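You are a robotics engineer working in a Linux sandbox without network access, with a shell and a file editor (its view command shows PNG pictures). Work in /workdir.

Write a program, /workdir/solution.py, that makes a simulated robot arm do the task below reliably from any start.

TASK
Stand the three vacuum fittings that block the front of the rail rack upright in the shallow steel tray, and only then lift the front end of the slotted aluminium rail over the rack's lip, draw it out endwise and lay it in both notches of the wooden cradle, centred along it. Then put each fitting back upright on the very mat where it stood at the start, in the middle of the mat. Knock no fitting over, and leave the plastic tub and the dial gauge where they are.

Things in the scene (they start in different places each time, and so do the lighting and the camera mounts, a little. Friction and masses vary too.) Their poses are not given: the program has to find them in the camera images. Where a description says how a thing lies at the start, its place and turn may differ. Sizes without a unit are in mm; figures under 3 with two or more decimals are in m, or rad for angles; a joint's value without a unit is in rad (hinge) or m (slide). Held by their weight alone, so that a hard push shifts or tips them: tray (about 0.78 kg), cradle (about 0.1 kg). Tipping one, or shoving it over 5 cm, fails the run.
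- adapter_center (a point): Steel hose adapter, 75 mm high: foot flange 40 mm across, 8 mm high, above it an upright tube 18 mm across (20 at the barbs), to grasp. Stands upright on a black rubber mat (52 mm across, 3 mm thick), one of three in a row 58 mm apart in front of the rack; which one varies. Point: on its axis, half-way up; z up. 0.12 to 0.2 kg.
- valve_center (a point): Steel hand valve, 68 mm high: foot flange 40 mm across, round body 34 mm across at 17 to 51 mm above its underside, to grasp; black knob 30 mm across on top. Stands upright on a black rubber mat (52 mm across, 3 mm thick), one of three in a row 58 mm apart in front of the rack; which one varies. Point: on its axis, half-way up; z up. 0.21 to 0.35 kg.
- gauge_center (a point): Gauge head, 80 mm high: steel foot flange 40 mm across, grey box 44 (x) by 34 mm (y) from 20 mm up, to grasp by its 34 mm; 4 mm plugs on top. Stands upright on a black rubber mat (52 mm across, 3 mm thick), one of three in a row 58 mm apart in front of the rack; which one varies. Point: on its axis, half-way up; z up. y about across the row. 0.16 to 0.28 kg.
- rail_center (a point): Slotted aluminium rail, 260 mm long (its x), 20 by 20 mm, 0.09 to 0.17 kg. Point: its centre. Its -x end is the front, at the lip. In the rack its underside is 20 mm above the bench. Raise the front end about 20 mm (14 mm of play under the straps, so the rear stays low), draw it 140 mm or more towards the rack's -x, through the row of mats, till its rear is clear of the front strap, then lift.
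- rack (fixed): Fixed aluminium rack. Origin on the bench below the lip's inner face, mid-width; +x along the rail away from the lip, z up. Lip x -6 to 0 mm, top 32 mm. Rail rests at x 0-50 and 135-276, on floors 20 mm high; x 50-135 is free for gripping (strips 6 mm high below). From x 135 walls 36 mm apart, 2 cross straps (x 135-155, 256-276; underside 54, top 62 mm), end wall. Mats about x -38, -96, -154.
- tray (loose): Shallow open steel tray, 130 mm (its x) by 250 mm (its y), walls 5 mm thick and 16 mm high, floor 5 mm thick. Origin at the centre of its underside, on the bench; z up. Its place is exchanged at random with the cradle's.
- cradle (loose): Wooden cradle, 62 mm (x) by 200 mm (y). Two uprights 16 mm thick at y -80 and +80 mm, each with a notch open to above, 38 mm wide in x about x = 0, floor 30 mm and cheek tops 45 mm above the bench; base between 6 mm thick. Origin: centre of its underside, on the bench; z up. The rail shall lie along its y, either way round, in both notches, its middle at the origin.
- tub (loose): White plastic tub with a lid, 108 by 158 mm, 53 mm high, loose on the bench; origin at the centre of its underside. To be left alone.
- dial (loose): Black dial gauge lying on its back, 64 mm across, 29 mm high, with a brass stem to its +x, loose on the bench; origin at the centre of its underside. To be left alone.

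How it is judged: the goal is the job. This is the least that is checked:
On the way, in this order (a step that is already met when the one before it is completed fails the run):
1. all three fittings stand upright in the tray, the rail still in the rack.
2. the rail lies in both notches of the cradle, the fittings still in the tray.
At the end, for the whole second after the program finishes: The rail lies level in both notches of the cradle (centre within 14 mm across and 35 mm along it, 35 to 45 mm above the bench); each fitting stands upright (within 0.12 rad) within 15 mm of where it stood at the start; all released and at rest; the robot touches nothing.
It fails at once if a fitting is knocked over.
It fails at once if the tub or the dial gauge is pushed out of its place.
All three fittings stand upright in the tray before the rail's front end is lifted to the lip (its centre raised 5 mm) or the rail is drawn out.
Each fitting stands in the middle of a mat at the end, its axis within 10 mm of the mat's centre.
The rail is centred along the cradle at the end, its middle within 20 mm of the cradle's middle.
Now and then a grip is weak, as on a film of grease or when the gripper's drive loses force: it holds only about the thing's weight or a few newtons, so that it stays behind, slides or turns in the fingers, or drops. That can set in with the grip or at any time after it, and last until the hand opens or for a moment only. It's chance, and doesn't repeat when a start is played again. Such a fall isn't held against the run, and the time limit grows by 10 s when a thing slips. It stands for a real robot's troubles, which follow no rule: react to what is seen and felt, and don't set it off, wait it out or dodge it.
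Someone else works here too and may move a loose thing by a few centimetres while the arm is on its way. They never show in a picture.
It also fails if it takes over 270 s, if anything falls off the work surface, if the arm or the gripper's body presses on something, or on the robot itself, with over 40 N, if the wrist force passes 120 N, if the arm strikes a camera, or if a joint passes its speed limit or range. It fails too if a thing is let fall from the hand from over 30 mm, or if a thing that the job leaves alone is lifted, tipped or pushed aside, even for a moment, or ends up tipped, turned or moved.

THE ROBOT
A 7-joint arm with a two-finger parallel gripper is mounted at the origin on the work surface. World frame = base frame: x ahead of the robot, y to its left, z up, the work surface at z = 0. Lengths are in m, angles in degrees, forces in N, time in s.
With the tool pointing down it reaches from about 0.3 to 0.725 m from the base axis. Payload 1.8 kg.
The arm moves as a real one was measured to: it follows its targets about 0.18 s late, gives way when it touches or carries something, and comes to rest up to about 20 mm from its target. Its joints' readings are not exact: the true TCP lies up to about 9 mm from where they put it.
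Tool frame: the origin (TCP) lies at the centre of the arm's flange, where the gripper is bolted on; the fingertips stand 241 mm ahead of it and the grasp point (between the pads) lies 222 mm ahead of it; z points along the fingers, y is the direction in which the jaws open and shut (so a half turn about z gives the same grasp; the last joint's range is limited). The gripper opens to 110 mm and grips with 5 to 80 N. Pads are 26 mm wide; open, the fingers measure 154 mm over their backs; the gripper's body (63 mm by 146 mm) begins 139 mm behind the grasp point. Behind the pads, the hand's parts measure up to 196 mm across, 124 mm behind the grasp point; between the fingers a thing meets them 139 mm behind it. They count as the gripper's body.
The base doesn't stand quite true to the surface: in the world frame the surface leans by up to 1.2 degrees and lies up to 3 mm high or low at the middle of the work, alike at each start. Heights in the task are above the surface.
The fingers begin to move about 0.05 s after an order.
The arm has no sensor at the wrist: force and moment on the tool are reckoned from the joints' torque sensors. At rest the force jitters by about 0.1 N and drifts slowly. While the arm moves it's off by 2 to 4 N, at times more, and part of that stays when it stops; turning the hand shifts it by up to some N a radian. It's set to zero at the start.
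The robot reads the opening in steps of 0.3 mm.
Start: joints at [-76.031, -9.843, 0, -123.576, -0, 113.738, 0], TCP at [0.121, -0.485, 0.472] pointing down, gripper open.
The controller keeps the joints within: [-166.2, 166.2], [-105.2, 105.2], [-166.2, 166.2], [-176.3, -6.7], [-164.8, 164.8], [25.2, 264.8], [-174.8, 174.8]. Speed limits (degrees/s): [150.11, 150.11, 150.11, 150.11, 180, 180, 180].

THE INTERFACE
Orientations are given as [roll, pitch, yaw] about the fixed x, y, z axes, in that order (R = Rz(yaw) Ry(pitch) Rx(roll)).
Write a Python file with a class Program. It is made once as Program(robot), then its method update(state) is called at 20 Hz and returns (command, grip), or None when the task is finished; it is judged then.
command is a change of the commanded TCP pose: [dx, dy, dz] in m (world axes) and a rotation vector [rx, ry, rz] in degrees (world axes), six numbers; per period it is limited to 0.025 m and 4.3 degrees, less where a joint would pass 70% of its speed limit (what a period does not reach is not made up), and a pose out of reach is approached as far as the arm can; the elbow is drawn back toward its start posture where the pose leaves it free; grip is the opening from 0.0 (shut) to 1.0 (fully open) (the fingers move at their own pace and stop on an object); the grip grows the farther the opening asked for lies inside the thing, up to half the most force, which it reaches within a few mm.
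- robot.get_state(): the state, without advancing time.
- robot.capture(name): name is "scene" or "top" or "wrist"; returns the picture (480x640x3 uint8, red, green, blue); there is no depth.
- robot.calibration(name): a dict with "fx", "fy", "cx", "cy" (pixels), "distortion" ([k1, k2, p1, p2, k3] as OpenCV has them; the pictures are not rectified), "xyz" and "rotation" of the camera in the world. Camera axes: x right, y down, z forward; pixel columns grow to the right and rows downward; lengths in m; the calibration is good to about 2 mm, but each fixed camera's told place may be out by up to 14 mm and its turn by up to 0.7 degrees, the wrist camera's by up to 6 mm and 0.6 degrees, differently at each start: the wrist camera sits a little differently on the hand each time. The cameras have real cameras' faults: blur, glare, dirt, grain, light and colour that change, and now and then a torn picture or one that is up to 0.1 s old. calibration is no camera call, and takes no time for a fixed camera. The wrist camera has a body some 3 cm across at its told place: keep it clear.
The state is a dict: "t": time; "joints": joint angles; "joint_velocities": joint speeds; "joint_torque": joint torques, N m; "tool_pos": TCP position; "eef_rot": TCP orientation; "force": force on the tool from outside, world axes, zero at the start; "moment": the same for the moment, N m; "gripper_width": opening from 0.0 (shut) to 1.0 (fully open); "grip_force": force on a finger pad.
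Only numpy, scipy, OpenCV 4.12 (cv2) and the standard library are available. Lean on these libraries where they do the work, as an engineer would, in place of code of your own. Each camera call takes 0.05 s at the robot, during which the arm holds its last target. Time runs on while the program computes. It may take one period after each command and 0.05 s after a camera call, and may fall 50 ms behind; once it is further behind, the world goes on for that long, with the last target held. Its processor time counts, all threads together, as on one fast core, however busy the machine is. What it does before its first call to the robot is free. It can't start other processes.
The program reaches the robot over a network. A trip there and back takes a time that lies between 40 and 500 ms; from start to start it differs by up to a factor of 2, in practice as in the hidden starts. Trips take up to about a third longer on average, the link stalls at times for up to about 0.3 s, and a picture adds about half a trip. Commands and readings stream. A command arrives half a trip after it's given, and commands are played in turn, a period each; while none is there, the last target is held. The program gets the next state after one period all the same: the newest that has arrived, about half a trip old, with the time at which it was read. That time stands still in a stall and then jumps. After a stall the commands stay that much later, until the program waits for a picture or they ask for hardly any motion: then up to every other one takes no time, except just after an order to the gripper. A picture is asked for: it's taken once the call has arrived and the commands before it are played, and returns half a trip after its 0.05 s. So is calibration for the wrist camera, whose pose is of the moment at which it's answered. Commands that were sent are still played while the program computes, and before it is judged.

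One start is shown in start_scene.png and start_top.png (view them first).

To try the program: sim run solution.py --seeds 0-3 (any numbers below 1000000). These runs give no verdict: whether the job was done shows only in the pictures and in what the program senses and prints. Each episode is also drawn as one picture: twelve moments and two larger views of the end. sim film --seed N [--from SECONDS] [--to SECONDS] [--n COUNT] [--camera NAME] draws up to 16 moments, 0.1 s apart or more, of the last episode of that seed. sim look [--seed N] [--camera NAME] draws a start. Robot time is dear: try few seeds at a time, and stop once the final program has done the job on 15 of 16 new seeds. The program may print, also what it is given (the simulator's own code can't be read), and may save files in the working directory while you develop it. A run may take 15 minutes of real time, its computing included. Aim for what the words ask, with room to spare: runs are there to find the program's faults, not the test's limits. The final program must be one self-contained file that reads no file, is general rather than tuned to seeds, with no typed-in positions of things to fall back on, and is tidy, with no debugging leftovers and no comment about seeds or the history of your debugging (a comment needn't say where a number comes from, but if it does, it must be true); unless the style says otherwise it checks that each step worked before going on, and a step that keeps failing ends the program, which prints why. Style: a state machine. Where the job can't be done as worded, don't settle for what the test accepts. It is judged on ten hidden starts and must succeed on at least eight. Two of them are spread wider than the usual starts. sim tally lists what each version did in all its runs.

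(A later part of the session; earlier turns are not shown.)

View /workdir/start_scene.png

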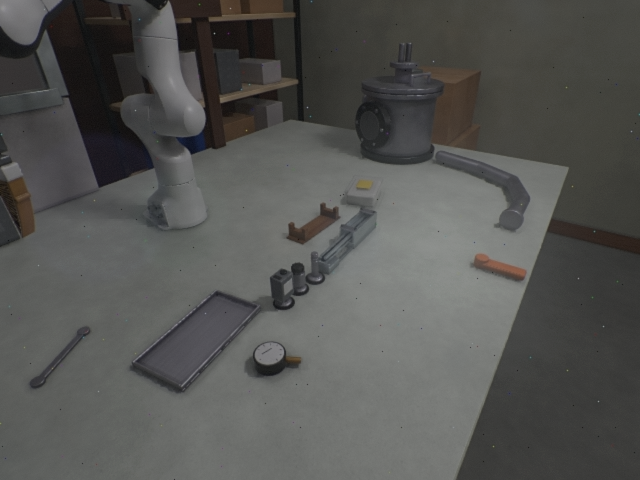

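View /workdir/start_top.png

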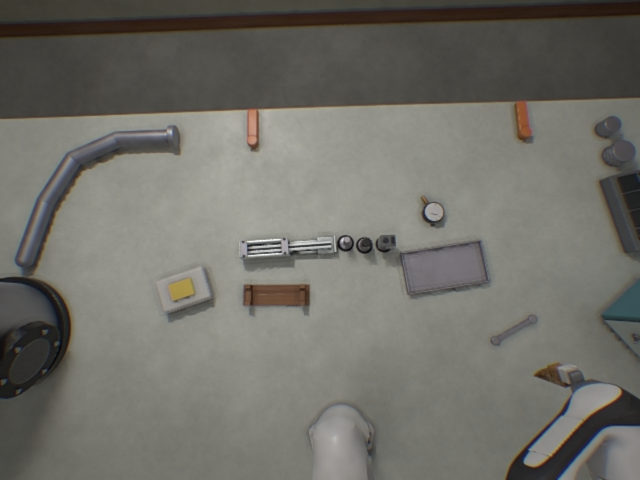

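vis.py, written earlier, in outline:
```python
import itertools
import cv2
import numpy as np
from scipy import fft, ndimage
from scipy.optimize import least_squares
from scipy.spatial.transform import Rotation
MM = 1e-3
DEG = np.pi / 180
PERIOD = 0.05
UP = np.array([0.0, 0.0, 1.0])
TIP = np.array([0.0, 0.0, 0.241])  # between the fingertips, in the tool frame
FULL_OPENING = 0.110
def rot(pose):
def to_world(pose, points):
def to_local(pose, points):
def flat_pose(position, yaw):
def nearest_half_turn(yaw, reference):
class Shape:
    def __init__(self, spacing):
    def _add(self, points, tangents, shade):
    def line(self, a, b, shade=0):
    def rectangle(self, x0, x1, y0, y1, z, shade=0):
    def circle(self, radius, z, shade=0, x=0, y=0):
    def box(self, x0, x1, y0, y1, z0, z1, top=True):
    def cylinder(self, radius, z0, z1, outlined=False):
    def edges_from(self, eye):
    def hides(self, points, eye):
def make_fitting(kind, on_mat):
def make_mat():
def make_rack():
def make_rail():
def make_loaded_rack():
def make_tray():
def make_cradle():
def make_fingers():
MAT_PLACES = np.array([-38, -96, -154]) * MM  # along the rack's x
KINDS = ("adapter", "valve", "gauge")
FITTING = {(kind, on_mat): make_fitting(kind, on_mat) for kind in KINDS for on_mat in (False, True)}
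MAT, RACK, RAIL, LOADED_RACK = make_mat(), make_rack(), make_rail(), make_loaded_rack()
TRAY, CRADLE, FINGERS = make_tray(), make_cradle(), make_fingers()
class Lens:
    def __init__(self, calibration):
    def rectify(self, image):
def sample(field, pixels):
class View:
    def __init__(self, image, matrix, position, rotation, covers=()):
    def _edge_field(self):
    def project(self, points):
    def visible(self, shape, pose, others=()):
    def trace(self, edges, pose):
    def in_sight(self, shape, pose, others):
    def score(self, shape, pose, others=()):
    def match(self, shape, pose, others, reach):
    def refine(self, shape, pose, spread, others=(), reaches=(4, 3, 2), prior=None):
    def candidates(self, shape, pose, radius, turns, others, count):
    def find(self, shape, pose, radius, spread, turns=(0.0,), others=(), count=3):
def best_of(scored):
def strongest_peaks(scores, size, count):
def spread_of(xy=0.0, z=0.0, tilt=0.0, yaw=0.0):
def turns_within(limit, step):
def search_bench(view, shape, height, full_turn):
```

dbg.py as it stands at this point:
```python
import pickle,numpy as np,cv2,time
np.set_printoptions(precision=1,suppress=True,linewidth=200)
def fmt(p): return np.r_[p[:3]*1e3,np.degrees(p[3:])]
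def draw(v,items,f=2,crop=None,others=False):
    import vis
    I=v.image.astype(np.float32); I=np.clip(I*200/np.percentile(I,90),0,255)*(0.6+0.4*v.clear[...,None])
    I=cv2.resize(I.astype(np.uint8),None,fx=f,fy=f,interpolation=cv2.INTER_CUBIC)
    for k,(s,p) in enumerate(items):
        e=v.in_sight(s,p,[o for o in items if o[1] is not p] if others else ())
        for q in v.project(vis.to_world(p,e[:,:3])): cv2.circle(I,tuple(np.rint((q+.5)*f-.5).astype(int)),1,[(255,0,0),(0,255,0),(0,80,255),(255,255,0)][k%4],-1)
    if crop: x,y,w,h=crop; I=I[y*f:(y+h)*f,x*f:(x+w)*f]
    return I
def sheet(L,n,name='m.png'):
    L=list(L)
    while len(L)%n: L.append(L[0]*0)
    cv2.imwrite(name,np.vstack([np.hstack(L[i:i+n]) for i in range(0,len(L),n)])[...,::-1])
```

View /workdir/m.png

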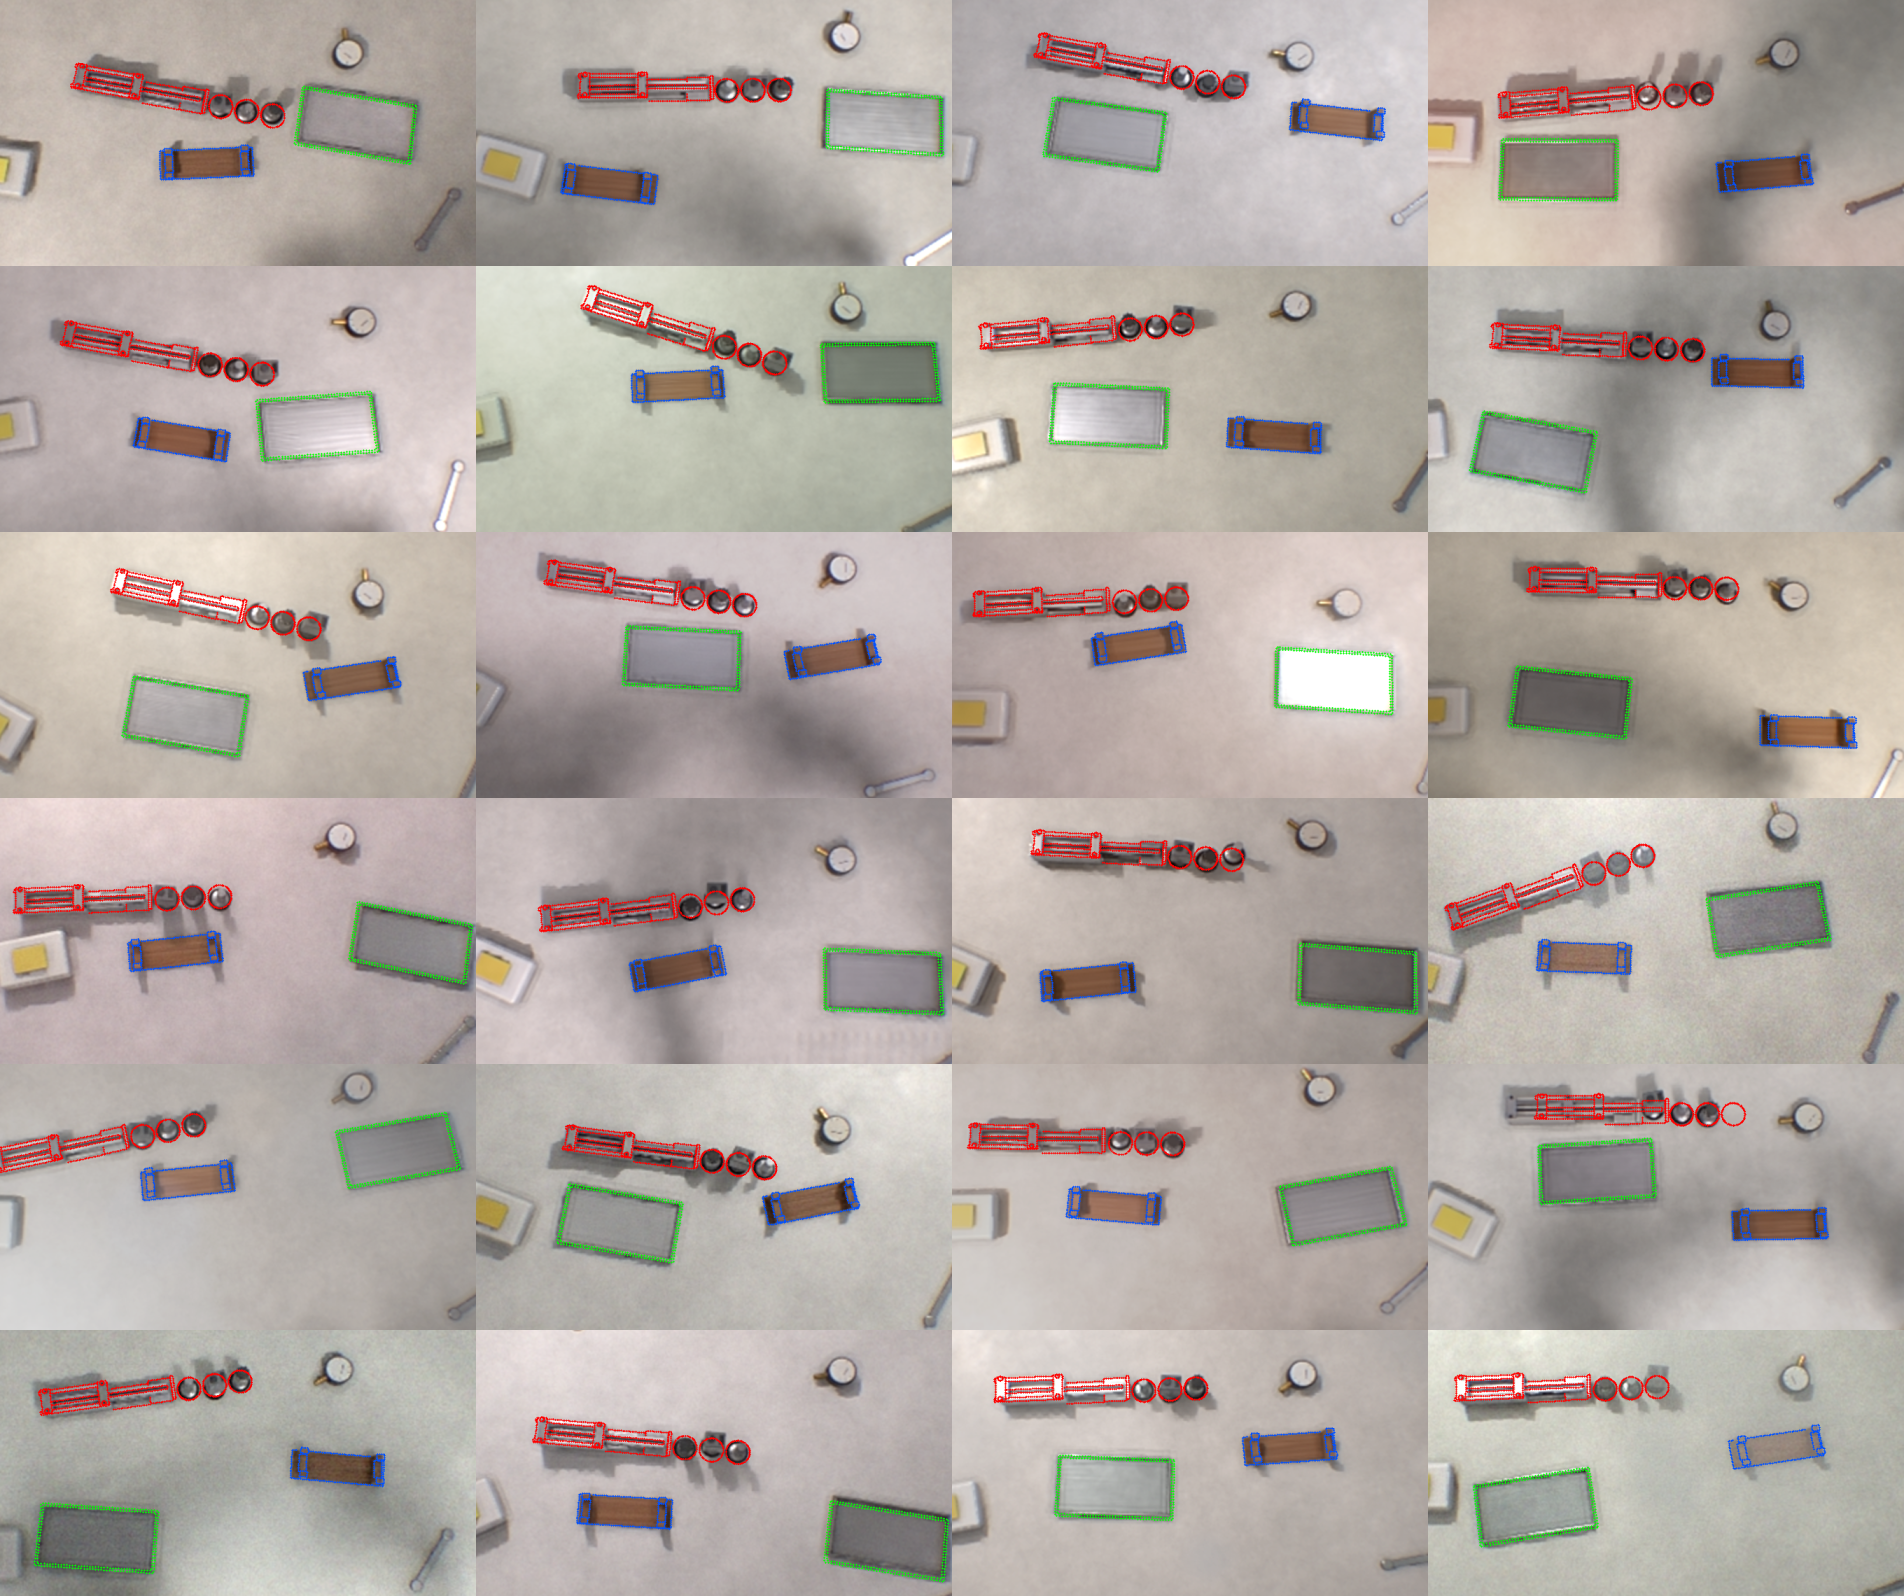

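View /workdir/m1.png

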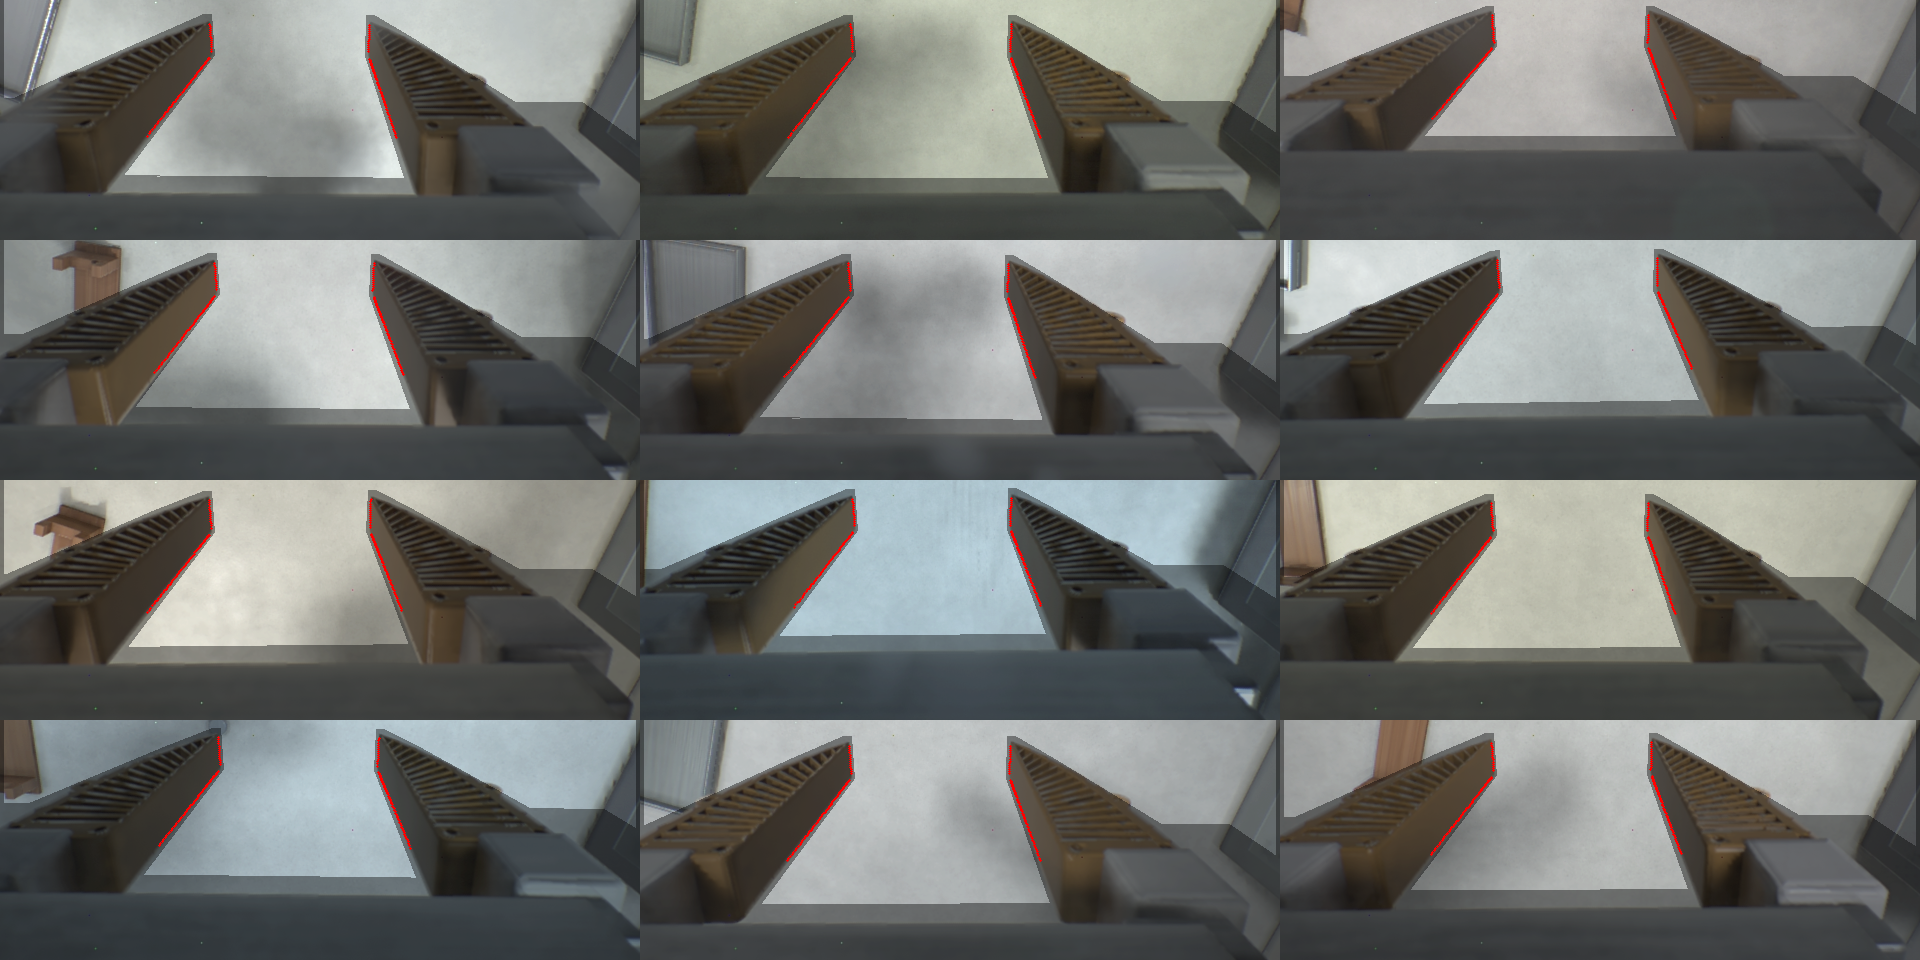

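```bash
cd /workdir; cat > t2.py <<'E'
from vis import *; from dbg import *
p0=np.array([76.07,20.63,20.55])*MM;R0=Rotation.from_euler('xyz',[-13.43,-.02,89.98],degrees=True).as_matrix()
O=[];O2=[];ALL=[]
for k in (0,1):
    D=pickle.load(open(f'd/s{k}.pk','rb'));c=D['top'][0];L=Lens(c)
    v=View(L.rectify(D['top'][1][0]),L.matrix,c['xyz'],Rotation.from_euler('xyz',c['rotation'],degrees=True).as_matrix())
    rack,tray,cr=[search_bench(v,*a)[0][1] for a in ((LOADED_RACK,.03,True),(TRAY,.015,False),(CRADLE,.015,False))]
    print('top',fmt(rack),fmt(tray),fmt(cr))
    L=Lens(D['wrist'][0]);P=pickle.load(open(f'd/p1_{k}.pk','rb'))[1]
    p=np.median([View(L.rectify(x[1]),L.matrix,p0,R0).find(FINGERS,np.zeros(6),.01,spread_of(4,4,.5,.5))[1] for x in P[4:]],0)
    pc,Rc=to_local(p,p0),rot(p).T@R0
    kinds=[('adapter','gauge','valve'),('adapter','valve','gauge')][k]
    for i,(n,I,st,c) in enumerate(P):
        if i<5: continue
        T=np.r_[st['tool_pos'],st['eef_rot']*DEG]
        v=View(L.rectify(I),L.matrix,to_world(T,pc),rot(T)@Rc,[to_world(T,c) for c in hand_covers(.11)])
        items=[];t=time.process_time()
        def go(name,sh,g,rad,sp,turns=(0,),others=()):
            s,p=v.find(sh,g,rad,sp,turns,others)
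            if s>.3: print(k,i,name,round(s,2),fmt(p),len(v.in_sight(sh,p,others)));items.append((sh,p));ALL.append((k,i,name,v,p,s))
            return p
        r=go('rack',RACK,rack,.03,spread_of(10,8,0,3),turns_within(3,1.5))
        if i>10: go('rail',RAIL,flat_pose(to_world(r,[.138,0,.03]),r[5]),.012,spread_of(10,0,0,3),turns_within(3,1),[(Shape(1),r)])
        go('tray',TRAY,tray,.03,spread_of(10,8,0,3),turns_within(3,1.5))
        go('cradle',CRADLE,cr,.03,spread_of(10,8,0,3),turns_within(3,1.5))
        if 6<=i<=10:
            G=[(FITTING[kd,True],flat_pose(to_world(r,[x,0,.003]),r[5])) for kd,x in zip(kinds,MAT_PLACES)]
            F=[(sh,go(kd,sh,g,.015,spread_of(10,0,0,8*(kd=='gauge')),others=[o for o in G if o[1] is not g])) for kd,(sh,g) in zip(kinds,G)]
            for sh,g in F: go('mat',MAT,g-[0,0,.003,0,0,0],.01,spread_of(10),others=F)
        if i in(8,9): O.append(draw(v,items,4,(230-(i-8)*110-k*20,30+(i-8)*20,120,250),True))
        if i in(11,12): O2.append(draw(v,items,3,(190,0,320,400)))
sheet(O,4);sheet(O2,2,'m1.png');pickle.dump(ALL,open('d/all.pk','wb'))
E
python3 t2.py | sort -s -k1,1 -k3,3
```

View /workdir/m.png

View /workdir/m1.png

```text
0 6 adapter 0.71 [513.8 -39.3  -6.9   0.    0.   76.9] 66
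0 7 adapter 0.62 [514.6 -34.5  -9.2   0.    0.   76. ] 66
0 8 adapter 0.71 [514.2 -40.6   0.7   0.    0.   76.6] 73
0 9 adapter 0.79 [515.9 -39.2  -1.8   0.    0.   73.7] 57
0 10 adapter 0.52 [511.6 -43.5   6.7   0.    0.   77.7] 79
0 6 cradle 0.53 [406.4 161.9  -2.    0.    0.    8.4] 51
0 7 cradle 0.44 [406.7 162.9  -0.8   0.    0.    8. ] 44
0 8 cradle 0.56 [407.4 163.6  -0.9   0.    0.    8.7] 43
0 9 cradle 0.62 [404.1 175.9   0.9   0.    0.    9.4] 114
0 10 cradle 0.63 [408.4 165.   12.    0.    0.    8.7] 74
0 11 cradle 0.67 [408.6 176.8   4.    0.    0.    9. ] 104
0 12 cradle 0.75 [410.1 178.    1.6   0.    0.    8.9] 217
0 13 cradle 0.77 [407.6 179.8   0.7   0.    0.    9.2] 209
0 14 cradle 0.78 [408.2 180.1   0.9   0.    0.    9.1] 202
0 15 cradle 0.76 [410.  179.6   2.6   0.    0.    9. ] 218
0 6 gauge 0.71 [509.1 -98.4  -6.9   0.    0.   78.9] 157
0 7 gauge 0.69 [510.2 -94.6  -9.2   0.    0.   78.4] 151
0 8 gauge 0.75 [510.1 -97.8   0.7   0.    0.   79.5] 151
0 9 gauge 0.69 [512.4 -96.6  -1.8   0.    0.   80.7] 175
0 10 gauge 0.68 [507.7 -99.    6.7   0.    0.   78.7] 173
0 6 mat 0.94 [515.1 -39.2  -9.9   0.    0.   76.9] 35
0 6 mat 0.79 [509.3 -99.6  -9.9   0.    0.   78.9] 38
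0 6 mat 0.98 [ 506.8 -159.7   -9.9    0.     0.    76.9] 54
0 7 mat 0.92 [515.8 -34.5 -12.2   0.    0.   76. ] 31
0 7 mat 0.76 [509.5 -96.5 -12.2   0.    0.   78.4] 35
0 7 mat 0.97 [ 507.6 -157.2  -12.2    0.     0.    76. ] 54
0 8 mat 0.96 [516.2 -38.9  -2.3   0.    0.   76.6] 46
0 8 mat 0.96 [510.4 -98.8  -2.3   0.    0.   79.5] 21
0 8 mat 0.97 [ 508.  -158.6   -2.3    0.     0.    76.6] 41
0 9 mat 0.97 [517.9 -37.7  -4.8   0.    0.   73.7] 43
0 9 mat 0.92 [512.3 -97.4  -4.8   0.    0.   80.7] 29
0 9 mat 0.97 [ 510.3 -157.5   -4.8    0.     0.    73.7] 39
0 10 mat 0.89 [512.7 -41.3   3.7   0.    0.   77.7] 37
0 10 mat 0.96 [506.4 -98.9   3.7   0.    0.   78.7] 27
0 10 mat 0.96 [ 504.  -157.9    3.7    0.     0.    77.7] 40
0 6 rack 0.55 [531.5  -3.4  -9.9   0.    0.   76.9] 173
0 7 rack 0.54 [532.1   2.  -12.2   0.    0.   76. ] 97
0 8 rack 0.56 [531.7  -3.9  -2.3   0.    0.   76.6] 104
0 9 rack 0.31 [532.2  -2.8  -4.8   0.    0.   73.7] 58
0 10 rack 0.5 [528.3 -13.    3.7   0.    0.   77.7] 110
0 11 rack 0.55 [533.6  -5.4  -0.6   0.    0.   77.4] 297
0 12 rack 0.58 [538.   -5.4  -2.1   0.    0.   77.7] 320
0 13 rack 0.5 [538.6  -4.7  -1.5   0.    0.   77.7] 169
0 14 rack 0.54 [536.4  -3.8   0.9   0.    0.   77.4] 229
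0 15 rack 0.5 [541.5  -4.4   0.4   0.    0.   77.9] 262
0 11 rail 0.79 [562.1 133.9  29.4   0.    0.   77.6] 366
0 12 rail 0.8 [563.8 127.6  27.9   0.    0.   77.5] 355
0 13 rail 0.67 [565.7 134.9  28.5   0.    0.   77.6] 222
0 14 rail 0.65 [565.2 134.7  30.9   0.    0.   77.7] 300
0 15 rail 0.7 [566.3 126.4  30.4   0.    0.   77.6] 285
0 5 tray 0.71 [ 371.9 -311.9    2.1    0.     0.     5.9] 248
0 6 tray 0.88 [ 380.7 -312.8    2.     0.     0.     5.1] 118
0 7 tray 0.85 [ 376.1 -311.4    1.4    0.     0.     5.2] 97
0 8 tray 0.73 [ 377.  -312.3   -0.6    0.     0.     5.4] 55
0 9 tray 0.8 [ 377.4 -310.8    0.8    0.     0.     5.2] 66
0 10 tray 0.77 [ 376.7 -313.2   -2.4    0.     0.     7.2] 130
0 6 valve 0.33 [ 509.3 -158.6   -6.9    0.     0.    76.9] 115
0 7 valve 0.36 [ 506.1 -159.2   -9.2    0.     0.    76. ] 107
0 8 valve 0.63 [ 506.8 -159.5    0.7    0.     0.    76.6] 101
0 9 valve 0.67 [ 508.3 -158.    -1.8    0.     0.    73.7] 104
0 10 valve 0.59 [ 503.7 -158.8    6.7    0.     0.    77.7] 99
1 6 adapter 0.6 [683.2 -59.3  -4.1   0.    0.   82.2] 76
1 7 adapter 0.62 [682.2 -59.3   3.1   0.    0.   81.6] 79
1 8 adapter 0.62 [684.  -58.8  -3.1   0.    0.   82.4] 73
1 10 adapter 0.66 [680.1 -58.7  -1.2   0.    0.   82.4] 75
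1 6 cradle 0.35 [ 483.1 -389.9    7.1    0.     0.    -3.6] 24
1 10 cradle 0.61 [ 488.  -385.7   13.3    0.     0.    -3.6] 104
1 14 cradle 0.78 [ 478.  -390.8    3.1    0.     0.    -3.1] 220
1 15 cradle 0.71 [ 479.5 -391.1    3.7    0.     0.    -3.1] 219
1 6 gauge 0.71 [ 656.5 -179.7   -4.1    0.     0.    76.9] 151
1 7 gauge 0.7 [ 656.  -177.8    3.1    0.     0.    77.2] 151
1 8 gauge 0.63 [ 657.5 -181.1   -3.1    0.     0.    77.8] 176
1 10 gauge 0.75 [ 652.4 -178.9   -1.2    0.     0.    77. ] 173
1 6 mat 0.92 [684.1 -60.1  -7.1   0.    0.   82.2] 46
1 6 mat 0.98 [ 674.5 -121.8   -7.1    0.     0.    82.2] 42
1 6 mat 0.91 [ 659.  -179.    -7.1    0.     0.    76.9] 19
1 7 mat 0.92 [683.2 -60.    0.1   0.    0.   81.6] 47
1 7 mat 0.98 [ 673.9 -120.7    0.1    0.     0.    81.6] 39
1 7 mat 0.94 [ 659.  -178.3    0.1    0.     0.    77.2] 14
1 8 mat 0.93 [685.  -60.1  -6.1   0.    0.   82.4] 46
1 8 mat 0.97 [ 675.4 -122.2   -6.1    0.     0.    82.4] 42
1 8 mat 0.96 [ 660.1 -180.4   -6.1    0.     0.    77.8] 28
1 9 mat 0.42 [715.3 -31.8  -0.3   0.    0.   80.5] 26
1 9 mat 0.98 [ 676.4 -121.    -0.3    0.     0.    85.1] 26
1 10 mat 0.97 [680.6 -59.4  -4.2   0.    0.   82.4] 46
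1 10 mat 0.98 [ 670.8 -121.    -4.2    0.     0.    82.4] 40
1 10 mat 0.93 [ 655.6 -178.8   -4.2    0.     0.    77. ] 29
1 5 rack 0.57 [685.9 -23.4   0.1   0.    0.   82.2] 149
1 6 rack 0.49 [681.6 -21.2  -7.1   0.    0.   82.2] 167
1 7 rack 0.42 [683.7 -22.3   0.1   0.    0.   81.6] 91
1 8 rack 0.45 [695.7 -22.1  -6.1   0.    0.   82.4] 105
1 10 rack 0.62 [679.5 -20.2  -4.2   0.    0.   82.4] 101
1 11 rack 0.49 [682.2 -23.4   1.5   0.    0.   81.9] 296
1 12 rack 0.57 [684.3 -23.1  -0.4   0.    0.   82.5] 300
1 13 rack 0.51 [677.9 -21.    4.8   0.    0.   81.3] 215
1 11 rail 0.71 [698.3 110.3  31.5   0.    0.   82.2] 366
1 12 rail 0.81 [700.6 109.3  29.6   0.    0.   82.2] 333
1 13 rail 0.63 [699.5 113.4  34.8   0.    0.   82.6] 243
1 5 tray 0.77 [529.7  59.7  -3.8   0.    0.   -0.7] 248
1 6 tray 0.67 [540.8  49.9   6.9   0.    0.   -1.3] 173
1 7 tray 0.7 [527.   57.2 -12.1   0.    0.   -1.3] 111
1 8 tray 0.69 [542.   57.2   4.9   0.    0.   -1.3] 163
1 9 tray 0.8 [530.8  54.7  -8.2   0.    0.   -0.9] 144
1 10 tray 0.66 [529.8  58.2   0.8   0.    0.   -0.3] 130
1 11 tray 0.68 [528.4  54.1  -1.5   0.    0.   -1.4] 208
1 12 tray 0.74 [531.5  52.5   2.8   0.    0.   -1.2] 150
1 13 tray 0.77 [531.5  59.    2.8   0.    0.   -0.7] 206
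1 15 tray 0.51 [525.4  43.6   8.6   0.    0.   -0.8] 56
1 6 valve 0.64 [ 672.9 -120.9   -4.1    0.     0.    82.2] 102
1 7 valve 0.66 [ 672.3 -119.9    3.1    0.     0.    81.6] 101
1 8 valve 0.58 [ 673.9 -121.1   -3.1    0.     0.    82.4] 100
1 10 valve 0.54 [ 669.1 -119.8   -1.2    0.     0.    82.4] 101
top [536.8   1.2   0.    0.    0.   77.4] [ 383.2 -309.5    0.     0.     0.     5.7] [412.9 186.4   0.    0.    0.    8.2]
top [678.1   1.6   0.    0.    0.   78.3] [523.2  83.8   0.    0.    0.   -0.6] [ 471.7 -359.     0.     0.     0.    -3.1]
```

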